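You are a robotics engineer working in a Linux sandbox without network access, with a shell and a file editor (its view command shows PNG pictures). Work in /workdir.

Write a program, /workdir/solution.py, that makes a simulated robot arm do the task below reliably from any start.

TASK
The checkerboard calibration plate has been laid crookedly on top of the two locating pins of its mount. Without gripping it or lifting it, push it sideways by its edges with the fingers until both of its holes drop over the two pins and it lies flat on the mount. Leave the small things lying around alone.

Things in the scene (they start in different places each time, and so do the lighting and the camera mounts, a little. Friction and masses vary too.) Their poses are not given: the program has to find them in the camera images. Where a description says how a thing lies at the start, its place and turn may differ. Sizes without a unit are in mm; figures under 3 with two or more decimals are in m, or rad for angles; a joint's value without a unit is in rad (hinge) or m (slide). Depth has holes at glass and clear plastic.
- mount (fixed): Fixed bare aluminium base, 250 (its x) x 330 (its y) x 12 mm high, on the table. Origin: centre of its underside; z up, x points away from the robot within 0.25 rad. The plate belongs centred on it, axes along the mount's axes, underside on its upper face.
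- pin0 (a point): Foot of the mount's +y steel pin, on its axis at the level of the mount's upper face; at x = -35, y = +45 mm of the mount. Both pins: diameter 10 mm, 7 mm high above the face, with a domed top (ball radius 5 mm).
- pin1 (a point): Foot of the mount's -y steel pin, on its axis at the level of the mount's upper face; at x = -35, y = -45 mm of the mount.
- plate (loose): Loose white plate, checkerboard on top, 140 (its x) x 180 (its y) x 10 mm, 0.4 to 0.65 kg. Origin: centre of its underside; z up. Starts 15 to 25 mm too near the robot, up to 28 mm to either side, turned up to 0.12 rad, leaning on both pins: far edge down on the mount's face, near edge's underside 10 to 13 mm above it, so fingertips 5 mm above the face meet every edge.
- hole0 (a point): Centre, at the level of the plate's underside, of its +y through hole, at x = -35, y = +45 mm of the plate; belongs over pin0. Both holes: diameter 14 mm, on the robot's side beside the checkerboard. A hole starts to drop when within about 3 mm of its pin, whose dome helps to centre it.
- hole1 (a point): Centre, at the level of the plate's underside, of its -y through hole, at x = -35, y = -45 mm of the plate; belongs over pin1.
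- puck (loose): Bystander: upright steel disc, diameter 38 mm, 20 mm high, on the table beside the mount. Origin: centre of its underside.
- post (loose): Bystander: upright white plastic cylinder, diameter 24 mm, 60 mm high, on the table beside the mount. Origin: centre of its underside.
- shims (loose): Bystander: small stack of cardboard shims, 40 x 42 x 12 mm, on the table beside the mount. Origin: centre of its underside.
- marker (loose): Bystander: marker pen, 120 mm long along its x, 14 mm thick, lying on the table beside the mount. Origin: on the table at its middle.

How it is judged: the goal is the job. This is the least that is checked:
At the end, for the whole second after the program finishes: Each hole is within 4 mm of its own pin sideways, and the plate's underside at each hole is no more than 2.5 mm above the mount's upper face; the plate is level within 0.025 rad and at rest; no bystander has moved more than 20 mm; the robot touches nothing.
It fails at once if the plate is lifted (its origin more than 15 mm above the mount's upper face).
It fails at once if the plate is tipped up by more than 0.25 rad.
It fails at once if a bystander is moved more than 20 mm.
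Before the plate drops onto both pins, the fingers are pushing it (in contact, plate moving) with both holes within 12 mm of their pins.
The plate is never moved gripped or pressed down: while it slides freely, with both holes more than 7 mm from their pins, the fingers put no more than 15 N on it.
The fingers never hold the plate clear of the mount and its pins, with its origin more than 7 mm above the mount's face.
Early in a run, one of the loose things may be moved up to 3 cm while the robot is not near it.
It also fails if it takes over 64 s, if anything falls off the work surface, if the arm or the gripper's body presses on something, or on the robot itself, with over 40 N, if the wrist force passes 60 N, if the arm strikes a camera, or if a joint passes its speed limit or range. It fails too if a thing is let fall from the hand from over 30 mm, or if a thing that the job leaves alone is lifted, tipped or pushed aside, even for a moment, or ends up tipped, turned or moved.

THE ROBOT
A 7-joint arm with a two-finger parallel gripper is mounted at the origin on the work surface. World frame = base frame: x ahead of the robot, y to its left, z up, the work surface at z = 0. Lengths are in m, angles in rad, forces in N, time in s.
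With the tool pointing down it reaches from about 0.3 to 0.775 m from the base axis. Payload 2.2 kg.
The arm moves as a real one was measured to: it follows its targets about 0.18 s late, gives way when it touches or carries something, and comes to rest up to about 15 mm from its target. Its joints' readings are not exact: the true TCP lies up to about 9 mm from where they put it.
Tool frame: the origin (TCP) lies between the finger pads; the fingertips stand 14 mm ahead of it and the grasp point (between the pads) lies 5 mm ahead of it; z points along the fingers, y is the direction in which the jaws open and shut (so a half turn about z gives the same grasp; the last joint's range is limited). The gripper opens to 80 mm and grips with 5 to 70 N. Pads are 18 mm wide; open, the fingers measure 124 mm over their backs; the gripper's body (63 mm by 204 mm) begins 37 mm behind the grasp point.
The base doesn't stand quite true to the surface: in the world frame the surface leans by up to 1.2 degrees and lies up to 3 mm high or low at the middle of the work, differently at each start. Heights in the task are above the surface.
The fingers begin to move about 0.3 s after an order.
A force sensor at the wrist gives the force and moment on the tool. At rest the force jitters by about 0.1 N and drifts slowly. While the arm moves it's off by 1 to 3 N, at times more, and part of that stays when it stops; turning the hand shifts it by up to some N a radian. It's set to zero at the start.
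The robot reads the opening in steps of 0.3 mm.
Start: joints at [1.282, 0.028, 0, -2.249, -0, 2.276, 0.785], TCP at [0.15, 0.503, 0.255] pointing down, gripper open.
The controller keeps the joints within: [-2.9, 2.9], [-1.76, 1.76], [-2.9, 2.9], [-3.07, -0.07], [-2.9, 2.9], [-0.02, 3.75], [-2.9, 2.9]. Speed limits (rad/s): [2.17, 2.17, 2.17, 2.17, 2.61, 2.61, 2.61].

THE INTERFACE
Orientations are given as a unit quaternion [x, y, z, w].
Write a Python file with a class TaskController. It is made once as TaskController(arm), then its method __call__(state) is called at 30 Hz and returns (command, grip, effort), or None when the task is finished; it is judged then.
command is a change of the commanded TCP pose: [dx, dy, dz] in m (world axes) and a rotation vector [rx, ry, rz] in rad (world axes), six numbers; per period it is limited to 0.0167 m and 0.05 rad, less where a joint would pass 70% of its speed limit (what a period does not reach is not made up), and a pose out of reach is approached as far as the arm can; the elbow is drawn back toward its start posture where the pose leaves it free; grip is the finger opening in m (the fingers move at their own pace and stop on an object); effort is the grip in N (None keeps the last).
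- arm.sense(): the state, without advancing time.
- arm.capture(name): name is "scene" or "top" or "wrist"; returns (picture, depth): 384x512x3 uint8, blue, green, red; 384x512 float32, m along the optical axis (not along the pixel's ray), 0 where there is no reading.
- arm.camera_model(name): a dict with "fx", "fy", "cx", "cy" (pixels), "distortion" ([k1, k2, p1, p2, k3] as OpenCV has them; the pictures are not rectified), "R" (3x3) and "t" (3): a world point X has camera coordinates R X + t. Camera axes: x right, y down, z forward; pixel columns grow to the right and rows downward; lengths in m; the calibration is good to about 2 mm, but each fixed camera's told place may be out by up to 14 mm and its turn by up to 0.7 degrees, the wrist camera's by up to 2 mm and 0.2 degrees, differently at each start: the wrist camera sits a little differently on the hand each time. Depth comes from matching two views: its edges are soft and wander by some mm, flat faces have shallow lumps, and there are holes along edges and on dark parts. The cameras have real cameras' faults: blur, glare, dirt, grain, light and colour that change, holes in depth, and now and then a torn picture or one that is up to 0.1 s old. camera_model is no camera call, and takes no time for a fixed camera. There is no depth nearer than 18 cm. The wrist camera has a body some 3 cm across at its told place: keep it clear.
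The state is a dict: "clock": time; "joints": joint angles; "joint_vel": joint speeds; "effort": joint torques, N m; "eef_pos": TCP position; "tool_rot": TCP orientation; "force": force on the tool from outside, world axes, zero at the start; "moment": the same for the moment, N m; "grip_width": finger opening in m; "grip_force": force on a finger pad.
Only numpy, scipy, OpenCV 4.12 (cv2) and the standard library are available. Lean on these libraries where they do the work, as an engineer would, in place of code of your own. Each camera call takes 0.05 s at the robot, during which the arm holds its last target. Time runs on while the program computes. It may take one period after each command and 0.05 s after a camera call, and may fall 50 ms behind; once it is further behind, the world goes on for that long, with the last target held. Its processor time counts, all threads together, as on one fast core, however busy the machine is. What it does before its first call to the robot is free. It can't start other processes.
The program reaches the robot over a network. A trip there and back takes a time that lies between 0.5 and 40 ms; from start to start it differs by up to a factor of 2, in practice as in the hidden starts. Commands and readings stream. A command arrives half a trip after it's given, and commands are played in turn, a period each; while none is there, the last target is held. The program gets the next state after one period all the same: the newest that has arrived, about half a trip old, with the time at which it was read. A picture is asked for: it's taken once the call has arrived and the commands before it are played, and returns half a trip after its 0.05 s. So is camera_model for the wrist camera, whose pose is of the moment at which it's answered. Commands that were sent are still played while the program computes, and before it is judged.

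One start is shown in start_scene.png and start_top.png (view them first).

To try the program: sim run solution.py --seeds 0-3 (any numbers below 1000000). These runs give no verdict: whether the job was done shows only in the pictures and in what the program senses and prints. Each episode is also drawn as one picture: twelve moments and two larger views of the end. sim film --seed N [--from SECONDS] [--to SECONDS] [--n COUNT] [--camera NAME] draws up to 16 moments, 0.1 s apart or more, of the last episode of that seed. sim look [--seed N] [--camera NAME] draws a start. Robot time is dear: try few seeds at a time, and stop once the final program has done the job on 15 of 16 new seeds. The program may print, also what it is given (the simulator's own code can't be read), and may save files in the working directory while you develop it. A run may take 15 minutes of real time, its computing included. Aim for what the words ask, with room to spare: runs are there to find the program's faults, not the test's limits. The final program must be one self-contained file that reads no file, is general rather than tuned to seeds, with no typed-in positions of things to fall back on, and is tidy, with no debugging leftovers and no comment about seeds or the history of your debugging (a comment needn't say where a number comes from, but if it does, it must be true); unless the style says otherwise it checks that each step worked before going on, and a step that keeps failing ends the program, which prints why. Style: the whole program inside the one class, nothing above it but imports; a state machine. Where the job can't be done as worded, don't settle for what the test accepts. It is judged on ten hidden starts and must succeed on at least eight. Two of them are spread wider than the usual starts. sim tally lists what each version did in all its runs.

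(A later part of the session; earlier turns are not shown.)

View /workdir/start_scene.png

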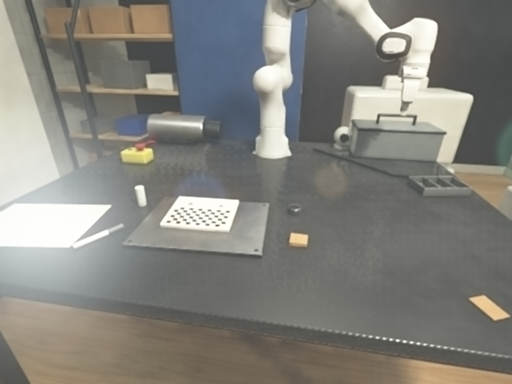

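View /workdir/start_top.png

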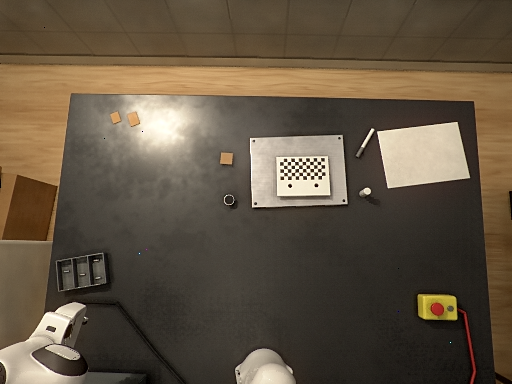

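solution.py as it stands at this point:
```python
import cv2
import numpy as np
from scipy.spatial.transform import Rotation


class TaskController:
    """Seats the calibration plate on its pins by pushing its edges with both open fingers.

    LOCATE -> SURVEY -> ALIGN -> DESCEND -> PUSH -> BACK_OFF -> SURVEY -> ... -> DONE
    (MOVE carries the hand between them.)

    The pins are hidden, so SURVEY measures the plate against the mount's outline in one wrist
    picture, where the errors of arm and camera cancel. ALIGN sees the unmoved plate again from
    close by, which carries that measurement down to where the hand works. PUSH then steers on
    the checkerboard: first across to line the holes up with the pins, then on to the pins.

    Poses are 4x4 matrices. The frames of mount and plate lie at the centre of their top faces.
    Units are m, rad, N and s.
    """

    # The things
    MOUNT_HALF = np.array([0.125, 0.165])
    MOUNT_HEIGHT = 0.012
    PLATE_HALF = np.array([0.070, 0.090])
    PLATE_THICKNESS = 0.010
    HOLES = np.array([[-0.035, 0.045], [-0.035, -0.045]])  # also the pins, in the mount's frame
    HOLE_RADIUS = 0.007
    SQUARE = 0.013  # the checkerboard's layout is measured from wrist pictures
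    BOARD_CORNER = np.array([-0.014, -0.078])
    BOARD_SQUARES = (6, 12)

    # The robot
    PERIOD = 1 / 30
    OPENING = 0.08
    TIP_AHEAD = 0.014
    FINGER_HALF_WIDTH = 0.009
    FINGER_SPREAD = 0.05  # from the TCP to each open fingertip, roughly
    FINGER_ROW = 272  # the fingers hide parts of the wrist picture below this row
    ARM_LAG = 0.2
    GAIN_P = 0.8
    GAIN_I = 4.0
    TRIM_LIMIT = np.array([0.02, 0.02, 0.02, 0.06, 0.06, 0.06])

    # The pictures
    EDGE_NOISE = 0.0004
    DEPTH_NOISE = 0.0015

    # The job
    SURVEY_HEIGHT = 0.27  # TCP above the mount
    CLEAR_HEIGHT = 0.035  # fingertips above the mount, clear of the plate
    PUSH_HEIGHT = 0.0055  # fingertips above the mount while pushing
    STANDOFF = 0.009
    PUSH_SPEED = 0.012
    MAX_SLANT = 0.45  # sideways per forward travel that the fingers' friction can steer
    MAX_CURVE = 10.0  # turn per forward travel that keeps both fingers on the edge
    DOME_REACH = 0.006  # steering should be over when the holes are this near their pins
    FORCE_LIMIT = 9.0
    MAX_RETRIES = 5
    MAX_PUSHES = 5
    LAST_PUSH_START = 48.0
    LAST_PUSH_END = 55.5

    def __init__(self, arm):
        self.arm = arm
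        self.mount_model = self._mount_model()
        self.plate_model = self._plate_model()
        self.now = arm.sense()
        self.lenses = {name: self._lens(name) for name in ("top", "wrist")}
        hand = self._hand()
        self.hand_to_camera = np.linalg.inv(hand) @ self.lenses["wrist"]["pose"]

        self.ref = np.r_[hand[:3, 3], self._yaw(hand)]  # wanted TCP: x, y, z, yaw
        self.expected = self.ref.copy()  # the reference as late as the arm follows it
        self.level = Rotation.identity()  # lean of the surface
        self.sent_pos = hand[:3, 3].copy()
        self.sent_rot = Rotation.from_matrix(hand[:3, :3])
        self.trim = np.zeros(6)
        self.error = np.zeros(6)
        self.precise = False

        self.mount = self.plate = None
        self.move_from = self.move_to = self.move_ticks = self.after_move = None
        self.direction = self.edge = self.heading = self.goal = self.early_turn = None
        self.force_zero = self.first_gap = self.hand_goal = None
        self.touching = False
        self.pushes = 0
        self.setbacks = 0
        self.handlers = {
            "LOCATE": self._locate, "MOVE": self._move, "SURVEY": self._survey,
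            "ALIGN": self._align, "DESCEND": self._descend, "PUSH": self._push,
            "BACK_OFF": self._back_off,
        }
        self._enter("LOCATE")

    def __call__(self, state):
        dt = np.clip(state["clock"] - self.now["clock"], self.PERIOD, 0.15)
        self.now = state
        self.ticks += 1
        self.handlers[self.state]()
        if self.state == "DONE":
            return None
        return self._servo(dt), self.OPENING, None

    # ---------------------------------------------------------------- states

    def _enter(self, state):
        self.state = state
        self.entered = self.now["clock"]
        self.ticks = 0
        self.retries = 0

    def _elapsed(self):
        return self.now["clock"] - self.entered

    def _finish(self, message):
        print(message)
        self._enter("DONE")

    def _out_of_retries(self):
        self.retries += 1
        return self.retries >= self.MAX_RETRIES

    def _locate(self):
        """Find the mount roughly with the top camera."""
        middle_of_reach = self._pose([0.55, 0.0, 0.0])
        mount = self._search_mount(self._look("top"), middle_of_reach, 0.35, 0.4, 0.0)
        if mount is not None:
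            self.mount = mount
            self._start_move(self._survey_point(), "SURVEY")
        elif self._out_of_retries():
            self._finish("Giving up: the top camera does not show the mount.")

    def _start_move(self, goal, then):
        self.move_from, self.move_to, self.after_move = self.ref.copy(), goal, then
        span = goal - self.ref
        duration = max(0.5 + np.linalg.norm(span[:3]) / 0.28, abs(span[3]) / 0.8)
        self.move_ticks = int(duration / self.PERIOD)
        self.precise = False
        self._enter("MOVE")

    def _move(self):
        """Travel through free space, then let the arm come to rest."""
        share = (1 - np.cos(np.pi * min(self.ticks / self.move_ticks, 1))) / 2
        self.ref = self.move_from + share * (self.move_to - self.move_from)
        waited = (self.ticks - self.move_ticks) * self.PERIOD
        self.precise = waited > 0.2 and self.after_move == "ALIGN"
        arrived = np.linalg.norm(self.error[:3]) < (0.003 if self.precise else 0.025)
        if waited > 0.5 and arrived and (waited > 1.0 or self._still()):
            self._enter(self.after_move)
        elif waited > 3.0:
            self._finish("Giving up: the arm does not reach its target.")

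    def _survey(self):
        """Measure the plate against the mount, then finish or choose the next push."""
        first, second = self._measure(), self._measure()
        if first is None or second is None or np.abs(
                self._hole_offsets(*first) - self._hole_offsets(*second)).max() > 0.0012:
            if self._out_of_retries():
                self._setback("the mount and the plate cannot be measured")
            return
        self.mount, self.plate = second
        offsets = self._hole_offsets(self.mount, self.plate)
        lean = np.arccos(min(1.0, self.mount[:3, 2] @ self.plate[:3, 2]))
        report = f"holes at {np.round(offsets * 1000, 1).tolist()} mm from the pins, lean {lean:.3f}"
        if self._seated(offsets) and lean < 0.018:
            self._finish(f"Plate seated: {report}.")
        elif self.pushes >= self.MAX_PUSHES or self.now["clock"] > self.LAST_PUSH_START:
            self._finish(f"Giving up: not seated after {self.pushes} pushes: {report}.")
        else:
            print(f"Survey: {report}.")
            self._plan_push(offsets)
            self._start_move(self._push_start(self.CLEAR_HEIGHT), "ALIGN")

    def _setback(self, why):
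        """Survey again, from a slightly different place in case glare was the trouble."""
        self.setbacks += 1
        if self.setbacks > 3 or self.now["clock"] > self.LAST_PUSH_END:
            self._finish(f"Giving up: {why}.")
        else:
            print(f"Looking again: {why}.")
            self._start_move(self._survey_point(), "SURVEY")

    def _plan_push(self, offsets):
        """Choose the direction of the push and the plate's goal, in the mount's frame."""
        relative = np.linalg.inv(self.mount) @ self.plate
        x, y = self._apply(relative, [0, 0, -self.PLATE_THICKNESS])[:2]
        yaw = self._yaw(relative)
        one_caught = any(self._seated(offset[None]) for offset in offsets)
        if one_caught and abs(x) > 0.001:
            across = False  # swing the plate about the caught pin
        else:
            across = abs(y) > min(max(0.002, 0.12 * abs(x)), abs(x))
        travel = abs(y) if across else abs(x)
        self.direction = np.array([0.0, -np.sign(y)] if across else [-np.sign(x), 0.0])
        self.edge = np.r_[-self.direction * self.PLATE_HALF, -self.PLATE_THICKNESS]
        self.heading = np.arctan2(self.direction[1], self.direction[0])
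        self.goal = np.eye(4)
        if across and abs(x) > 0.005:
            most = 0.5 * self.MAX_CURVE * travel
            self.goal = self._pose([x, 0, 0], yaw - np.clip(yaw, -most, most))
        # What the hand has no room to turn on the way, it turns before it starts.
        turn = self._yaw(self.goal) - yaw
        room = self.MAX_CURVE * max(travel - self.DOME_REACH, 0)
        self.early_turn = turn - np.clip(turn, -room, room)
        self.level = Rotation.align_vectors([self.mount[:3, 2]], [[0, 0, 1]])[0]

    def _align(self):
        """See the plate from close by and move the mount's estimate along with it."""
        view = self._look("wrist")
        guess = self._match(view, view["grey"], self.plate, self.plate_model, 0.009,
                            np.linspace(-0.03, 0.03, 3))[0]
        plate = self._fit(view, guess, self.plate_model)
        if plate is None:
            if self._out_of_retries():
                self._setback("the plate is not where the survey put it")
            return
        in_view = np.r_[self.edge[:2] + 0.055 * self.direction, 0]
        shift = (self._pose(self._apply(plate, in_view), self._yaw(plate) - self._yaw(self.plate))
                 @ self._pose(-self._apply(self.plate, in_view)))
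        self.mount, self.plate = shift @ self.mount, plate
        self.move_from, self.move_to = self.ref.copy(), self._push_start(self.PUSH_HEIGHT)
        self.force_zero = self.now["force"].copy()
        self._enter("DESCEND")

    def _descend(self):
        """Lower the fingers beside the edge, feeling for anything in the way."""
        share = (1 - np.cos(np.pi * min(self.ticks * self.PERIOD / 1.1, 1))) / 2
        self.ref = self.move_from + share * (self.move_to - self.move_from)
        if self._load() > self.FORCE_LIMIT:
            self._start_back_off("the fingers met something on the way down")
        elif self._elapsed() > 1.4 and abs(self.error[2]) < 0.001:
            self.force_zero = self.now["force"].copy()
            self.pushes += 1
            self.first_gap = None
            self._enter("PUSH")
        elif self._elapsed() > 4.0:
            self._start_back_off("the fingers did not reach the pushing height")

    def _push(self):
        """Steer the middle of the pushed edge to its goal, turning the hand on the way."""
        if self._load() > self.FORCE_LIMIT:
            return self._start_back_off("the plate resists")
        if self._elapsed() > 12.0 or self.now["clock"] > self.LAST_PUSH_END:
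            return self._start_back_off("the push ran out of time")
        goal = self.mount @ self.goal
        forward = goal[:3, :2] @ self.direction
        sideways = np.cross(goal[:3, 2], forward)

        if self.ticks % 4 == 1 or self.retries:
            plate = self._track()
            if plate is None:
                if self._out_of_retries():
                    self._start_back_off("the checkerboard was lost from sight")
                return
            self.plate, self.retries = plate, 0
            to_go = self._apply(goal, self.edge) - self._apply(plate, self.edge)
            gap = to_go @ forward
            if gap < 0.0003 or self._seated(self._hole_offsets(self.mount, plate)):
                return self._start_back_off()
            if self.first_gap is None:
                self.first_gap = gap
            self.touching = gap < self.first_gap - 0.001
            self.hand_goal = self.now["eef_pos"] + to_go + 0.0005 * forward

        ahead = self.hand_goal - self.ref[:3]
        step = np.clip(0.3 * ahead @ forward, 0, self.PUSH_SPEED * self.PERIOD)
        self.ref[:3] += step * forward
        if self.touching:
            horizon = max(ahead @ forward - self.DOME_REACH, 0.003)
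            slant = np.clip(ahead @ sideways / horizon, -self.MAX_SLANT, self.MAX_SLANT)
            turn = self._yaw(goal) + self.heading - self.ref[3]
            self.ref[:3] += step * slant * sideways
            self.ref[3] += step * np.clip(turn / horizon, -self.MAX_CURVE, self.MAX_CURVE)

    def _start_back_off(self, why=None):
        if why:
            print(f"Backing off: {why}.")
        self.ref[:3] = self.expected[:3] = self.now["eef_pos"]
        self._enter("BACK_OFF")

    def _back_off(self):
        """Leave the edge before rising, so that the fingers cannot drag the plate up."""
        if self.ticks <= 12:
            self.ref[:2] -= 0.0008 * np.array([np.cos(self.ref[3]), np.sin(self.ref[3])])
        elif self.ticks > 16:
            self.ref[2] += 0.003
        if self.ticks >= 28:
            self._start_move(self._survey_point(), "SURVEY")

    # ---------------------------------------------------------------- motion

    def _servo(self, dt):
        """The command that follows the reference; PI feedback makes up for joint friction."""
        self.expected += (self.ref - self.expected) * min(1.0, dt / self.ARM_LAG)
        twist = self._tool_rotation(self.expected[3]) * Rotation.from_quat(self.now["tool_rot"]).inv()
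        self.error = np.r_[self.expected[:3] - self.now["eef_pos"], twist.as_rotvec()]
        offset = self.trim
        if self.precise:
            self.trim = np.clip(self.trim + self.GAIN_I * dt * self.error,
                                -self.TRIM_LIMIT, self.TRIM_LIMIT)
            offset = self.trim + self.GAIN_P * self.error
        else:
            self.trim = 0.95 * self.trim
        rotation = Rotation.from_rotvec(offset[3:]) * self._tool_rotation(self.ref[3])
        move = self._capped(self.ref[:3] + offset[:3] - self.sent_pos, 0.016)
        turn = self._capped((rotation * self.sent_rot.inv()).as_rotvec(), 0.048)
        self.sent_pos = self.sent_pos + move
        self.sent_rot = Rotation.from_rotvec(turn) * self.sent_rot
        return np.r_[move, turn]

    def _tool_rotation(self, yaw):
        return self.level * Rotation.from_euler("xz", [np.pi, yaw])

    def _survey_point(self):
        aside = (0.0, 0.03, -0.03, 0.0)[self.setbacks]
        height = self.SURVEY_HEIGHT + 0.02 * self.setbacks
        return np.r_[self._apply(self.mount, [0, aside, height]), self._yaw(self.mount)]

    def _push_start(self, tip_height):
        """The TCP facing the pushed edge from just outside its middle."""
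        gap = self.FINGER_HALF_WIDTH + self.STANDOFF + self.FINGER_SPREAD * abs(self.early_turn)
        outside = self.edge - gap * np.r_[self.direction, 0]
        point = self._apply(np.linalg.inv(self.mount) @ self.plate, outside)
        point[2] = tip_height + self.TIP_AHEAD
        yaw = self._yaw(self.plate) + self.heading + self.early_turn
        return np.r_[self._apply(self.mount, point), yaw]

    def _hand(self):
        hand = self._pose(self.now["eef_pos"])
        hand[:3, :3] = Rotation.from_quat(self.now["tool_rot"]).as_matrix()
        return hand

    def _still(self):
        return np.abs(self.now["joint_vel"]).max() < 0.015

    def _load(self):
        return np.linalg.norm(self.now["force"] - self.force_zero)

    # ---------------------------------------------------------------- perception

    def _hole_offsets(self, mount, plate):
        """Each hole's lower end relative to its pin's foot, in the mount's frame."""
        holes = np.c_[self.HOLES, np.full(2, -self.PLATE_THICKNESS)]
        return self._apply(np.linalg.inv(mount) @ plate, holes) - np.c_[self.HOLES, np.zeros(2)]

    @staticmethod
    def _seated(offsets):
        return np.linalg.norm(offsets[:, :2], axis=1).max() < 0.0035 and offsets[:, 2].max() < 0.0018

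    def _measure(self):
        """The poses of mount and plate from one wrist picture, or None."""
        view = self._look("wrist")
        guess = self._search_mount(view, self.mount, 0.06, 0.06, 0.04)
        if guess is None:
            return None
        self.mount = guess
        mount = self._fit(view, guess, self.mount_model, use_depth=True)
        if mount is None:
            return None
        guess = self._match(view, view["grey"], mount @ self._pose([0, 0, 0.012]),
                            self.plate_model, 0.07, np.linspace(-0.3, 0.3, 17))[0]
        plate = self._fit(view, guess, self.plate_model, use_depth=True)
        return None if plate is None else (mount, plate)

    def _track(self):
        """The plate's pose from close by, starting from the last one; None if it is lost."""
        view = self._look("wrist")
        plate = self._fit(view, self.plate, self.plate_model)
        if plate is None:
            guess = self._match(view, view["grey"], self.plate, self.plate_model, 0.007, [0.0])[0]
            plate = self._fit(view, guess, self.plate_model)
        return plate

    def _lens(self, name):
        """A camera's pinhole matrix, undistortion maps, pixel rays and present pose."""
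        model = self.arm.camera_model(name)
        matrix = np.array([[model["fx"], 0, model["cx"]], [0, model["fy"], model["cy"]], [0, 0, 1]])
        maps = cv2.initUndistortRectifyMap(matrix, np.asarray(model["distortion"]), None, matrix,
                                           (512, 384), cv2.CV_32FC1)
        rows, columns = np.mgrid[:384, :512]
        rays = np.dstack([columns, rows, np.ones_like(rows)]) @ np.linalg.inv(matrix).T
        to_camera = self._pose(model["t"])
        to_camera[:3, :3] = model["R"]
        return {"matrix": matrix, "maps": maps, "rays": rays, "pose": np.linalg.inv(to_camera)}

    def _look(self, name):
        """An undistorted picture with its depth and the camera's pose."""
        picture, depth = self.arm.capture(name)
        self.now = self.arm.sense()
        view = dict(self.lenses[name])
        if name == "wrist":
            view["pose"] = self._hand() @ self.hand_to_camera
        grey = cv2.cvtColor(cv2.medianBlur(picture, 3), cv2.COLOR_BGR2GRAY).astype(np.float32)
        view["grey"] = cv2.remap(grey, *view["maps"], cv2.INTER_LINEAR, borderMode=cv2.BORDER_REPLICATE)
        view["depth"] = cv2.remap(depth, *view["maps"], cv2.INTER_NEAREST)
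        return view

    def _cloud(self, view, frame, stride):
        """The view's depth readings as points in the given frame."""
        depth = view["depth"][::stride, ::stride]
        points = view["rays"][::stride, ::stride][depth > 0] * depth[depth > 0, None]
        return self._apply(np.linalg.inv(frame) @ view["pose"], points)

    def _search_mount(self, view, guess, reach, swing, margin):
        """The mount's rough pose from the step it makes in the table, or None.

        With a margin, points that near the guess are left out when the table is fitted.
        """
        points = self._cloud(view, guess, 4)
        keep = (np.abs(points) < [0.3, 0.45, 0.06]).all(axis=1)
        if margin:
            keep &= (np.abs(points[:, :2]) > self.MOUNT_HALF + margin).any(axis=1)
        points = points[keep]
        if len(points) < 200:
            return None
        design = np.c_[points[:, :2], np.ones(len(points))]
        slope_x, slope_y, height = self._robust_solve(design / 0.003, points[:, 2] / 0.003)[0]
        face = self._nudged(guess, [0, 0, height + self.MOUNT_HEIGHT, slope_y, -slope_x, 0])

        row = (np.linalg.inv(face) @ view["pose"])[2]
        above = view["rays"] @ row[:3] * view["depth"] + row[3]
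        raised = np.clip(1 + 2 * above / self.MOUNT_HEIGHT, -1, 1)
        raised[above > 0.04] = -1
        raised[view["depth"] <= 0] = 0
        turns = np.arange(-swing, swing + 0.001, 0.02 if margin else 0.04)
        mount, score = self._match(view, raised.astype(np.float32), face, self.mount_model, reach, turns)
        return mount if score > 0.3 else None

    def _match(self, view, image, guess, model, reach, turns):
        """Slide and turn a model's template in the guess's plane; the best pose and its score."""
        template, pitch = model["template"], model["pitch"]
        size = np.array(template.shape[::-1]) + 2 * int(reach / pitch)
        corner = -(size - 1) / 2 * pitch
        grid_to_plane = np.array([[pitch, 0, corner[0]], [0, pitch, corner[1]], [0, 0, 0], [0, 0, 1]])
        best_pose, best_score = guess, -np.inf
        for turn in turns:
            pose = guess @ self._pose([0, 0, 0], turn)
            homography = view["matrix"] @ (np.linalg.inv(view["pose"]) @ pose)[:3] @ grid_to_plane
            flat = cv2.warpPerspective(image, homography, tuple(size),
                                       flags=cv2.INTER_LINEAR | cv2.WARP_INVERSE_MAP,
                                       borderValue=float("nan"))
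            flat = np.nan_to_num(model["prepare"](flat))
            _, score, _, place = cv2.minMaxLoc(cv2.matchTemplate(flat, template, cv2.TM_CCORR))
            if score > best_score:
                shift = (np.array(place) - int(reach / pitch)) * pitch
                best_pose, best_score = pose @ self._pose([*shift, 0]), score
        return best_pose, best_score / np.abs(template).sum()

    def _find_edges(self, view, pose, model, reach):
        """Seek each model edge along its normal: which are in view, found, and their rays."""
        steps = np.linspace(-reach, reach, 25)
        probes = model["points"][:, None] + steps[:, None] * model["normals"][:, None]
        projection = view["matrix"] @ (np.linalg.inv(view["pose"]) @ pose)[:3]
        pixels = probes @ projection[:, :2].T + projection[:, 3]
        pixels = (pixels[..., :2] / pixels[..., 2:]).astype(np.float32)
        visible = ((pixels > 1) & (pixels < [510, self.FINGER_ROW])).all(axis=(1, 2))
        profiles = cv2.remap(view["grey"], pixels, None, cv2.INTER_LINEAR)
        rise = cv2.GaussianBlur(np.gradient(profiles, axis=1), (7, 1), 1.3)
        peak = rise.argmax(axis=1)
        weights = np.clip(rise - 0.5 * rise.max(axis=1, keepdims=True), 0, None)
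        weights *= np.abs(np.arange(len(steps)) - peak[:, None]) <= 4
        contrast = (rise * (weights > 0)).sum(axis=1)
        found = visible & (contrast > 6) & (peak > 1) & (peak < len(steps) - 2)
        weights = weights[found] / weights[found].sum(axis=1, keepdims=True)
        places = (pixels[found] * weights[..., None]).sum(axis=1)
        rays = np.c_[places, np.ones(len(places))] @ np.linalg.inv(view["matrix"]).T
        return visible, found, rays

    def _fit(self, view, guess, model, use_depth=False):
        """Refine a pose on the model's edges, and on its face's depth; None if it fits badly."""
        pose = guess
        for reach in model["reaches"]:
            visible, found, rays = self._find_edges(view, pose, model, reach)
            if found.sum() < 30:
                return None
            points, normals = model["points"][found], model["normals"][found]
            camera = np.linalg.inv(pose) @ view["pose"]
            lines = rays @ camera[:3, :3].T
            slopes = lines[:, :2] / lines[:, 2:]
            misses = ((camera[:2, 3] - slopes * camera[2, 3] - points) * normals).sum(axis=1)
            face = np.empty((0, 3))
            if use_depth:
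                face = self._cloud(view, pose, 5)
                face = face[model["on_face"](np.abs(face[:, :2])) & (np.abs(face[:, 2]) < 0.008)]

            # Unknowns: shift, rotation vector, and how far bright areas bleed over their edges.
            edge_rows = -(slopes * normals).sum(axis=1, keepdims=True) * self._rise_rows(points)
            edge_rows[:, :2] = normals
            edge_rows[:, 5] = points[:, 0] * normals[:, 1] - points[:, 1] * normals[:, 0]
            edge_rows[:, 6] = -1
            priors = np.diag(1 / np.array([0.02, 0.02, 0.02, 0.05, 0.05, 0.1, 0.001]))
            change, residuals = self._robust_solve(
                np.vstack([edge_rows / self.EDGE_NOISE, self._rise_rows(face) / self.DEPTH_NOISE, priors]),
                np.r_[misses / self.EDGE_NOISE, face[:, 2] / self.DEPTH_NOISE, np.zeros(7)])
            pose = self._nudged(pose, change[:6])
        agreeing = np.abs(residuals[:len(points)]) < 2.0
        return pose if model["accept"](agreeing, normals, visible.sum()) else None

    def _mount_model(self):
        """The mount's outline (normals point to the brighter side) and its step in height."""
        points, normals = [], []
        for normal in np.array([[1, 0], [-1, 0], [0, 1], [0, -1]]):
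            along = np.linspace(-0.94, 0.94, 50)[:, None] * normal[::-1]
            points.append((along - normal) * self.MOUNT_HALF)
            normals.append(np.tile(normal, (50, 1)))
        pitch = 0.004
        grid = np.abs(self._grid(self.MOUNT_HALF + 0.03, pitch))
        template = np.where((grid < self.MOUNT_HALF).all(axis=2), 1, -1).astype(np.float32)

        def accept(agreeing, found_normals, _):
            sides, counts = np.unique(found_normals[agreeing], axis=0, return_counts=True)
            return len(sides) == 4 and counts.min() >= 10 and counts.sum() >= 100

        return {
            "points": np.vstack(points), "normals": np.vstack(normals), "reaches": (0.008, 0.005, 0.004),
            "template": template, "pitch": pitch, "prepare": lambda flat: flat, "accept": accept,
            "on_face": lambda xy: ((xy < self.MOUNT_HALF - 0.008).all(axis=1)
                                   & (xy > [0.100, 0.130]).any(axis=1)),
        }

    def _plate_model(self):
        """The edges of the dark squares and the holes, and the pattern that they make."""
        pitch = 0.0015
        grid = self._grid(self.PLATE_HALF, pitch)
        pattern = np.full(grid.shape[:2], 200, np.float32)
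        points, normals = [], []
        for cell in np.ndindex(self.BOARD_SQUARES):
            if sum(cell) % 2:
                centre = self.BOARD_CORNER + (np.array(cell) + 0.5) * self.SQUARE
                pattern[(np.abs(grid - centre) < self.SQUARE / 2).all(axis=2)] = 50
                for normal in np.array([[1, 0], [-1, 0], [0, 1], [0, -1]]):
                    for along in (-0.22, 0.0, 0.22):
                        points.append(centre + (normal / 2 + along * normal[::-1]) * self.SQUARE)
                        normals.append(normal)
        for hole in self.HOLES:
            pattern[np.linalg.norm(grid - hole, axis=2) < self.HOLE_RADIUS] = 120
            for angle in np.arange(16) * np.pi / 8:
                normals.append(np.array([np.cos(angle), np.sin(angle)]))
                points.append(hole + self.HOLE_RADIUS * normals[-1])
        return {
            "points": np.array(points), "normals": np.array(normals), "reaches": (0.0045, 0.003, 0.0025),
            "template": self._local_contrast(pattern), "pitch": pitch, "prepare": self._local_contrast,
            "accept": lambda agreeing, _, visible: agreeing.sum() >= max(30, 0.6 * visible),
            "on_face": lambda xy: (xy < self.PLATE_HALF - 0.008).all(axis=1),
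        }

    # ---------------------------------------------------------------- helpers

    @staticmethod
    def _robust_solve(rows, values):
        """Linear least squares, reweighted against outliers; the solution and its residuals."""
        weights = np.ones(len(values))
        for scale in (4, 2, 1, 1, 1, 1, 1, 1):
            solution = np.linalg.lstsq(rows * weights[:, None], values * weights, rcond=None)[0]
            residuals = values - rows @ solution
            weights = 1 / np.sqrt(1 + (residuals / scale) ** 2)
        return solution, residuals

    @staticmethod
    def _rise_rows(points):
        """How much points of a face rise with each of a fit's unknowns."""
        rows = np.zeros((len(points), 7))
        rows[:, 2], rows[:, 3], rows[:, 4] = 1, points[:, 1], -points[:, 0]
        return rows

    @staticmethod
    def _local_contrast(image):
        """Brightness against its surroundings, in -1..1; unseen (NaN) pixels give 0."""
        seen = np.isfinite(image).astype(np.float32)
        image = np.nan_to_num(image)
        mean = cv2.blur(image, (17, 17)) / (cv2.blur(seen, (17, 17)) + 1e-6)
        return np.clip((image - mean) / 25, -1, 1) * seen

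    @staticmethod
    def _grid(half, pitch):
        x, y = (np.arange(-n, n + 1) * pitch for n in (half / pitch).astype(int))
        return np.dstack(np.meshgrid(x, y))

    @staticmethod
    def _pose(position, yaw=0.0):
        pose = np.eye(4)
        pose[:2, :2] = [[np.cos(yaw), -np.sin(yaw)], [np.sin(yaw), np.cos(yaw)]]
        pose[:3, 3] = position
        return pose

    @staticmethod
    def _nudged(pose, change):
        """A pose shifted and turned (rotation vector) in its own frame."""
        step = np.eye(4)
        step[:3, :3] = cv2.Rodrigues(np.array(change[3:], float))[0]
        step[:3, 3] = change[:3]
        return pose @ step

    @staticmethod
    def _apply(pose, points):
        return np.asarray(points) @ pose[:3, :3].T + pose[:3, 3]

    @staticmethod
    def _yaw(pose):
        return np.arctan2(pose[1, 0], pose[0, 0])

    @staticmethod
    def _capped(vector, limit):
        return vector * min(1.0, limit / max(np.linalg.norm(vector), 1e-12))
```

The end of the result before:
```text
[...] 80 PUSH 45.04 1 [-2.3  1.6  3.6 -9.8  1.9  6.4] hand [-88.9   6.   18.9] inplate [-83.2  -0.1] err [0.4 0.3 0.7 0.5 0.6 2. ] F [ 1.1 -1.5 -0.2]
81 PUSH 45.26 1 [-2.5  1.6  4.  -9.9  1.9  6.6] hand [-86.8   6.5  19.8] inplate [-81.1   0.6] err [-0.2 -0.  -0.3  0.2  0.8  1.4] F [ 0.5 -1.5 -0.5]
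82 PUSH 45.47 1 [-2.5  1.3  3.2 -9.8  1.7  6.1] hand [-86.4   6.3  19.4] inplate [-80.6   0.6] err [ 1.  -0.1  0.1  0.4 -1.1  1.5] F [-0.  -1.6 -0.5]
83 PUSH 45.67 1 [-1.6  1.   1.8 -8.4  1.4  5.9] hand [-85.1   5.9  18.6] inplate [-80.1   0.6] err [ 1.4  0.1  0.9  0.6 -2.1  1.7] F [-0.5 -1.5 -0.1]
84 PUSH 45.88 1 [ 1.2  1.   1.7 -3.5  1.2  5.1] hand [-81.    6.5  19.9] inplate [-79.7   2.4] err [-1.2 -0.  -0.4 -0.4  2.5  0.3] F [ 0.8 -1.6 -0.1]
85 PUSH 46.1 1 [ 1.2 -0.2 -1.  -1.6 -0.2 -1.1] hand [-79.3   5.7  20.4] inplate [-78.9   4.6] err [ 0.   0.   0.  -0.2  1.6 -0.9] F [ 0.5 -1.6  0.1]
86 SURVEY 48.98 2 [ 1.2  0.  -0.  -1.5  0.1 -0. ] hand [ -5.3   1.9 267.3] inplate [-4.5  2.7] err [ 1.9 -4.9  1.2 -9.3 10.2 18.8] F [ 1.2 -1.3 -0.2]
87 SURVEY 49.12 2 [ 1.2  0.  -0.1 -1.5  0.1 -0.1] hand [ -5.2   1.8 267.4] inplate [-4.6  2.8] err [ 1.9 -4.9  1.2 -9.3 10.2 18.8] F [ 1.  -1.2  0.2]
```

```bash
cd /workdir; python3 - <<'E'
s=open('solution.py').read()
s=s.replace("one_caught = any(self._seated(offset[None]) for offset in offsets)","one_caught = np.sum(np.linalg.norm(offsets[:, :2], axis=1) < self.DOME_REACH) == 1")
s=s.replace("# steering should be over when the holes are this near their pins","# a hole this near its pin starts to slide down the dome")
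s=s.replace('''            self.trim = 0.95 * self.trim''','''            self.trim = 0.95 * self.trim  # what friction needed on the last move no longer holds''')
s=s.replace('''        if self.ticks % 4 == 1 or self.retries:''','''        if self.ticks % 4 == 1 or self.retries:  # a picture every fourth period''')
s=s.replace('''        ahead = self.hand_goal - self.ref[:3]''','''        # The hand may lead by no more than the plate has left to go, so it cannot overshoot.
        ahead = self.hand_goal - self.ref[:3]''').replace("so it cannot overshoot","which keeps overshoot small")
open('solution.py','w').write(s)
E
sed -n 1,300p solution.py; sim run solution.py --seeds 100-103
```

```text
import cv2
import numpy as np
from scipy.spatial.transform import Rotation


class TaskController:
    """Seats the calibration plate on its pins by pushing its edges with both open fingers.

    LOCATE -> SURVEY -> ALIGN -> DESCEND -> PUSH -> BACK_OFF -> SURVEY -> ... -> DONE
    (MOVE carries the hand between them.)

    The pins are hidden, so SURVEY measures the plate against the mount's outline in one wrist
    picture, where the errors of arm and camera cancel. ALIGN sees the unmoved plate again from
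    close by, which carries that measurement down to where the hand works. PUSH then steers on
    the checkerboard: first across to line the holes up with the pins, then on to the pins.

    Poses are 4x4 matrices. The frames of mount and plate lie at the centre of their top faces.
    Units are m, rad, N and s.
    """

    # The things
    MOUNT_HALF = np.array([0.125, 0.165])
    MOUNT_HEIGHT = 0.012
    PLATE_HALF = np.array([0.070, 0.090])
    PLATE_THICKNESS = 0.010
    HOLES = np.array([[-0.035, 0.045], [-0.035, -0.045]])  # also the pins, in the mount's frame
    HOLE_RADIUS = 0.007
    SQUARE = 0.013  # the checkerboard's layout is measured from wrist pictures
    BOARD_CORNER = np.array([-0.014, -0.078])
    BOARD_SQUARES = (6, 12)

    # The robot
    PERIOD = 1 / 30
    OPENING = 0.08
    TIP_AHEAD = 0.014
    FINGER_HALF_WIDTH = 0.009
    FINGER_SPREAD = 0.05  # from the TCP to each open fingertip, roughly
    FINGER_ROW = 272  # the fingers hide parts of the wrist picture below this row
    ARM_LAG = 0.2
    GAIN_P = 0.8
    GAIN_I = 4.0
    TRIM_LIMIT = np.array([0.02, 0.02, 0.02, 0.06, 0.06, 0.06])

    # The pictures
    EDGE_NOISE = 0.0004
    DEPTH_NOISE = 0.0015

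    # The job
    SURVEY_HEIGHT = 0.27  # TCP above the mount
    CLEAR_HEIGHT = 0.035  # fingertips above the mount, clear of the plate
    PUSH_HEIGHT = 0.0055  # fingertips above the mount while pushing
    STANDOFF = 0.009
    PUSH_SPEED = 0.012
    MAX_SLANT = 0.45  # sideways per forward travel that the fingers' friction can steer
    MAX_CURVE = 10.0  # turn per forward travel that keeps both fingers on the edge
    DOME_REACH = 0.006  # a hole this near its pin starts to slide down the dome
    FORCE_LIMIT = 9.0
    MAX_RETRIES = 5
    MAX_PUSHES = 5
    LAST_PUSH_START = 48.0
    LAST_PUSH_END = 55.5

    def __init__(self, arm):
        self.arm = arm
        self.mount_model = self._mount_model()
        self.plate_model = self._plate_model()
        self.now = arm.sense()
        self.lenses = {name: self._lens(name) for name in ("top", "wrist")}
        hand = self._hand()
        self.hand_to_camera = np.linalg.inv(hand) @ self.lenses["wrist"]["pose"]

        self.ref = np.r_[hand[:3, 3], self._yaw(hand)]  # wanted TCP: x, y, z, yaw
        self.expected = self.ref.copy()  # the reference as late as the arm follows it
        self.level = Rotation.identity()  # lean of the surface
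        self.sent_pos = hand[:3, 3].copy()
        self.sent_rot = Rotation.from_matrix(hand[:3, :3])
        self.trim = np.zeros(6)
        self.error = np.zeros(6)
        self.precise = False

        self.mount = self.plate = None
        self.move_from = self.move_to = self.move_ticks = self.after_move = None
        self.direction = self.edge = self.heading = self.goal = self.early_turn = None
        self.force_zero = self.first_gap = self.hand_goal = None
        self.touching = False
        self.pushes = 0
        self.setbacks = 0
        self.handlers = {
            "LOCATE": self._locate, "MOVE": self._move, "SURVEY": self._survey,
            "ALIGN": self._align, "DESCEND": self._descend, "PUSH": self._push,
            "BACK_OFF": self._back_off,
        }
        self._enter("LOCATE")

    def __call__(self, state):
        dt = np.clip(state["clock"] - self.now["clock"], self.PERIOD, 0.15)
        self.now = state
        self.ticks += 1
        self.handlers[self.state]()
        if self.state == "DONE":
            return None
        return self._servo(dt), self.OPENING, None

    # ---------------------------------------------------------------- states

    def _enter(self, state):
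        self.state = state
        self.entered = self.now["clock"]
        self.ticks = 0
        self.retries = 0

    def _elapsed(self):
        return self.now["clock"] - self.entered

    def _finish(self, message):
        print(message)
        self._enter("DONE")

    def _out_of_retries(self):
        self.retries += 1
        return self.retries >= self.MAX_RETRIES

    def _locate(self):
        """Find the mount roughly with the top camera."""
        middle_of_reach = self._pose([0.55, 0.0, 0.0])
        mount = self._search_mount(self._look("top"), middle_of_reach, 0.35, 0.4, 0.0)
        if mount is not None:
            self.mount = mount
            self._start_move(self._survey_point(), "SURVEY")
        elif self._out_of_retries():
            self._finish("Giving up: the top camera does not show the mount.")

    def _start_move(self, goal, then):
        self.move_from, self.move_to, self.after_move = self.ref.copy(), goal, then
        span = goal - self.ref
        duration = max(0.5 + np.linalg.norm(span[:3]) / 0.28, abs(span[3]) / 0.8)
        self.move_ticks = int(duration / self.PERIOD)
        self.precise = False
        self._enter("MOVE")

    def _move(self):
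        """Travel through free space, then let the arm come to rest."""
        share = (1 - np.cos(np.pi * min(self.ticks / self.move_ticks, 1))) / 2
        self.ref = self.move_from + share * (self.move_to - self.move_from)
        waited = (self.ticks - self.move_ticks) * self.PERIOD
        self.precise = waited > 0.2 and self.after_move == "ALIGN"
        arrived = np.linalg.norm(self.error[:3]) < (0.003 if self.precise else 0.025)
        if waited > 0.5 and arrived and (waited > 1.0 or self._still()):
            self._enter(self.after_move)
        elif waited > 3.0:
            self._finish("Giving up: the arm does not reach its target.")

    def _survey(self):
        """Measure the plate against the mount, then finish or choose the next push."""
        first, second = self._measure(), self._measure()
        if first is None or second is None or np.abs(
                self._hole_offsets(*first) - self._hole_offsets(*second)).max() > 0.0012:
            if self._out_of_retries():
                self._setback("the mount and the plate cannot be measured")
            return
        self.mount, self.plate = second
        offsets = self._hole_offsets(self.mount, self.plate)
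        lean = np.arccos(min(1.0, self.mount[:3, 2] @ self.plate[:3, 2]))
        report = f"holes at {np.round(offsets * 1000, 1).tolist()} mm from the pins, lean {lean:.3f}"
        if self._seated(offsets) and lean < 0.018:
            self._finish(f"Plate seated: {report}.")
        elif self.pushes >= self.MAX_PUSHES or self.now["clock"] > self.LAST_PUSH_START:
            self._finish(f"Giving up: not seated after {self.pushes} pushes: {report}.")
        else:
            print(f"Survey: {report}.")
            self._plan_push(offsets)
            self._start_move(self._push_start(self.CLEAR_HEIGHT), "ALIGN")

    def _setback(self, why):
        """Survey again, from a slightly different place in case glare was the trouble."""
        self.setbacks += 1
        if self.setbacks > 3 or self.now["clock"] > self.LAST_PUSH_END:
            self._finish(f"Giving up: {why}.")
        else:
            print(f"Looking again: {why}.")
            self._start_move(self._survey_point(), "SURVEY")

    def _plan_push(self, offsets):
        """Choose the direction of the push and the plate's goal, in the mount's frame."""
        relative = np.linalg.inv(self.mount) @ self.plate
        x, y = self._apply(relative, [0, 0, -self.PLATE_THICKNESS])[:2]
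        yaw = self._yaw(relative)
        one_caught = np.sum(np.linalg.norm(offsets[:, :2], axis=1) < self.DOME_REACH) == 1
        if one_caught and abs(x) > 0.001:
            across = False  # swing the plate about the caught pin
        else:
            across = abs(y) > min(max(0.002, 0.12 * abs(x)), abs(x))
        travel = abs(y) if across else abs(x)
        self.direction = np.array([0.0, -np.sign(y)] if across else [-np.sign(x), 0.0])
        self.edge = np.r_[-self.direction * self.PLATE_HALF, -self.PLATE_THICKNESS]
        self.heading = np.arctan2(self.direction[1], self.direction[0])
        self.goal = np.eye(4)
        if across and abs(x) > 0.005:
            most = 0.5 * self.MAX_CURVE * travel
            self.goal = self._pose([x, 0, 0], yaw - np.clip(yaw, -most, most))
        # What the hand has no room to turn on the way, it turns before it starts.
        turn = self._yaw(self.goal) - yaw
        room = self.MAX_CURVE * max(travel - self.DOME_REACH, 0)
        self.early_turn = turn - np.clip(turn, -room, room)
        self.level = Rotation.align_vectors([self.mount[:3, 2]], [[0, 0, 1]])[0]

    def _align(self):
        """See the plate from close by and move the mount's estimate along with it."""
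        view = self._look("wrist")
        guess = self._match(view, view["grey"], self.plate, self.plate_model, 0.009,
                            np.linspace(-0.03, 0.03, 3))[0]
        plate = self._fit(view, guess, self.plate_model)
        if plate is None:
            if self._out_of_retries():
                self._setback("the plate is not where the survey put it")
            return
        in_view = np.r_[self.edge[:2] + 0.055 * self.direction, 0]
        shift = (self._pose(self._apply(plate, in_view), self._yaw(plate) - self._yaw(self.plate))
                 @ self._pose(-self._apply(self.plate, in_view)))
        self.mount, self.plate = shift @ self.mount, plate
        self.move_from, self.move_to = self.ref.copy(), self._push_start(self.PUSH_HEIGHT)
        self.force_zero = self.now["force"].copy()
        self._enter("DESCEND")

    def _descend(self):
        """Lower the fingers beside the edge, feeling for anything in the way."""
        share = (1 - np.cos(np.pi * min(self.ticks * self.PERIOD / 1.1, 1))) / 2
        self.ref = self.move_from + share * (self.move_to - self.move_from)
        if self._load() > self.FORCE_LIMIT:
            self._start_back_off("the fingers met something on the way down")
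        elif self._elapsed() > 1.4 and abs(self.error[2]) < 0.001:
            self.force_zero = self.now["force"].copy()
            self.pushes += 1
            self.first_gap = None
            self._enter("PUSH")
        elif self._elapsed() > 4.0:
            self._start_back_off("the fingers did not reach the pushing height")

    def _push(self):
        """Steer the middle of the pushed edge to its goal, turning the hand on the way."""
        if self._load() > self.FORCE_LIMIT:
            return self._start_back_off("the plate resists")
        if self._elapsed() > 12.0 or self.now["clock"] > self.LAST_PUSH_END:
            return self._start_back_off("the push ran out of time")
        goal = self.mount @ self.goal
        forward = goal[:3, :2] @ self.direction
        sideways = np.cross(goal[:3, 2], forward)

        if self.ticks % 4 == 1 or self.retries:  # a picture every fourth period
            plate = self._track()
            if plate is None:
                if self._out_of_retries():
                    self._start_back_off("the checkerboard was lost from sight")
                return
            self.plate, self.retries = plate, 0
            to_go = self._apply(goal, self.edge) - self._apply(plate, self.edge)
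            gap = to_go @ forward
            if gap < 0.0003 or self._seated(self._hole_offsets(self.mount, plate)):
                return self._start_back_off()
            if self.first_gap is None:
                self.first_gap = gap
            self.touching = gap < self.first_gap - 0.001
            self.hand_goal = self.now["eef_pos"] + to_go + 0.0005 * forward

        # The hand may lead by no more than the plate has left to go, which keeps overshoot small.
        ahead = self.hand_goal - self.ref[:3]
        step = np.clip(0.3 * ahead @ forward, 0, self.PUSH_SPEED * self.PERIOD)
        self.ref[:3] += step * forward
        if self.touching:
            horizon = max(ahead @ forward - self.DOME_REACH, 0.003)
            slant = np.clip(ahead @ sideways / horizon, -self.MAX_SLANT, self.MAX_SLANT)
            turn = self._yaw(goal) + self.heading - self.ref[3]
            self.ref[:3] += step * slant * sideways
            self.ref[3] += step * np.clip(turn / horizon, -self.MAX_CURVE, self.MAX_CURVE)

    def _start_back_off(self, why=None):
        if why:
            print(f"Backing off: {why}.")
        self.ref[:3] = self.expected[:3] = self.now["eef_pos"]
        self._enter("BACK_OFF")

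    def _back_off(self):
        """Leave the edge before rising, so that the fingers cannot drag the plate up."""
        if self.ticks <= 12:
            self.ref[:2] -= 0.0008 * np.array([np.cos(self.ref[3]), np.sin(self.ref[3])])
        elif self.ticks > 16:
            self.ref[2] += 0.003
        if self.ticks >= 28:
            self._start_move(self._survey_point(), "SURVEY")

    # ---------------------------------------------------------------- motion

    def _servo(self, dt):
        """The command that follows the reference; PI feedback makes up for joint friction."""
        self.expected += (self.ref - self.expected) * min(1.0, dt / self.ARM_LAG)
        twist = self._tool_rotation(self.expected[3]) * Rotation.from_quat(self.now["tool_rot"]).inv()
        self.error = np.r_[self.expected[:3] - self.now["eef_pos"], twist.as_rotvec()]
        offset = self.trim
        if self.precise:
            self.trim = np.clip(self.trim + self.GAIN_I * dt * self.error,
seed 100: ran (28.54 s, 0.36 s of it while the program computed)
  peaks (forces smoothed over 0.04 s; joint_speed as a share of its limit): {'wrist_N': 1.58, 'joint_speed': 0.52}
  printed:
    Survey: holes at [[-20.0, 1.7, 7.7], [-11.2, 2.1, 7.3]] mm from the pins, lean 0.070.
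    Survey: holes at [[-20.0, -3.1, 7.8], [-13.2, -2.8, 7.6]] mm from the pins, lean 0.070.
    Plate seated: holes at [[-1.4, -0.3, -0.4], [-2.0, -0.3, -0.3]] mm from the pins, lean 0.004.
seed 101: ran (31.27 s, 0.33 s of it while the program computed)
  peaks (forces smoothed over 0.04 s; joint_speed as a share of its limit): {'wrist_N': 1.37, 'joint_speed': 0.52}
  printed:
    Survey: holes at [[-20.9, 24.8, 8.5], [-23.8, 24.9, 8.7]] mm from the pins, lean 0.078.
    Survey: holes at [[-22.6, -0.1, 8.6], [-22.3, -0.1, 8.7]] mm from the pins, lean 0.082.
    Plate seated: holes at [[-1.4, -0.7, -0.0], [-1.6, -0.7, 0.0]] mm from the pins, lean 0.003.
seed 102: ran (15.9 s, 0.27 s of it while the program computed)
  peaks (forces smoothed over 0.04 s; joint_speed as a share of its limit): {'wrist_N': 1.3, 'joint_speed': 0.29}
  printed:
    Survey: holes at [[-19.1, -2.6, 8.1], [-17.8, -2.6, 8.0]] mm from the pins, lean 0.074.
    Plate seated: holes at [[-1.4, -0.4, -0.0], [-1.5, -0.4, -0.1]] mm from the pins, lean 0.002.
seed 103: ran (29.03 s, 0.34 s of it while the program computed)
  peaks (forces smoothed over 0.04 s; joint_speed as a share of its limit): {'wrist_N': 1.28, 'joint_speed': 0.56}
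  printed:
    Survey: holes at [[-18.4, -23.4, 8.0], [-14.9, -23.3, 7.8]] mm from the pins, lean 0.071.
    Survey: holes at [[-14.6, -1.0, 7.7], [-14.5, -1.0, 7.7]] mm from the pins, lean 0.073.
    Plate seated: holes at [[-0.8, -0.8, -0.2], [-0.9, -0.8, -0.1]] mm from the pins, lean 0.002.
seed 100 drawn, picture: /workdir/pics/film_10_100.png
seed 101 drawn, picture: /workdir/pics/film_10_101.png
seed 102 drawn, picture: /workdir/pics/film_10_102.png
seed 103 drawn, picture: /workdir/pics/film_10_103.png
4 run
```

```bash
cd /workdir; cat > ends.py <<'E'
import sys,glob,cv2,numpy as np,os
t=[]
for s in sys.argv[1:]:
    im=cv2.imread(max(glob.glob(f'pics/film_*_{s}.png'),key=os.path.getmtime))[675:1020,:600].copy(); cv2.putText(im,s,(10,40),0,.8,(0,255,255),2); t.append(im)
cv2.imwrite('m.png',np.vstack([np.hstack(t[i:i+2]) for i in range(0,len(t),2)]))
E
python3 ends.py 100 101 102 103; python3 - <<'E'
import pickle,glob,numpy as np
for f in sorted(glob.glob('/workdir/data/r_*')):
    L=pickle.load(open(f,'rb'))['log']
    for i in range(1,len(L)):
        if L[i][0]=='BACK_OFF' and L[i-1][0]!='BACK_OFF':
            u=np.array([np.cos(L[i][2][3]),np.sin(L[i][2][3]),0]); P=np.array([l[1]['eef_pos'] for l in L[i:i+36]])-L[i][1]['eef_pos']
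            k=np.argmax(P[:,2]>.004); print('fwd overshoot %.1f  back at 4mm rise %.1f  min z %.1f'%((P@u).max()*1e3,-(P[k]@u)*1e3,P[:,2].min()*1e3))
        if L[i][0]=='DESCEND' and L[i-1][0]!='DESCEND':
            S=[l for l in L[i:i+200] if l[0] in('DESCEND','PUSH')]; z=S[45][2][2]; print('   lowest vs push height %.1f'%(1e3*(min(l[1]['eef_pos'][2] for l in S[:90])-z)))
E
```

View /workdir/m.png

```text
   lowest vs push height -2.2
fwd overshoot 0.1  back at 4mm rise 11.5  min z 0.0
   lowest vs push height -0.7
fwd overshoot 0.1  back at 4mm rise 7.4  min z -4.7
   lowest vs push height -2.7
fwd overshoot 0.2  back at 4mm rise 10.2  min z 0.0
   lowest vs push height -1.5
fwd overshoot 2.2  back at 4mm rise 5.7  min z -5.4
   lowest vs push height -1.0
fwd overshoot 0.2  back at 4mm rise 7.0  min z -4.2
   lowest vs push height -2.8
fwd overshoot 0.0  back at 4mm rise 12.7  min z -0.0
   lowest vs push height -3.4
fwd overshoot 0.5  back at 4mm rise 6.3  min z -0.1
   lowest vs push height -2.9
fwd overshoot 0.0  back at 4mm rise 10.6  min z 0.0
   lowest vs push height -1.9
fwd overshoot 0.1  back at 4mm rise 6.3  min z -3.9
   lowest vs push height -0.9
fwd overshoot 0.0  back at 4mm rise 11.4  min z -0.6
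   lowest vs push height -1.8
fwd overshoot 0.0  back at 4mm rise 6.3  min z -4.5
```

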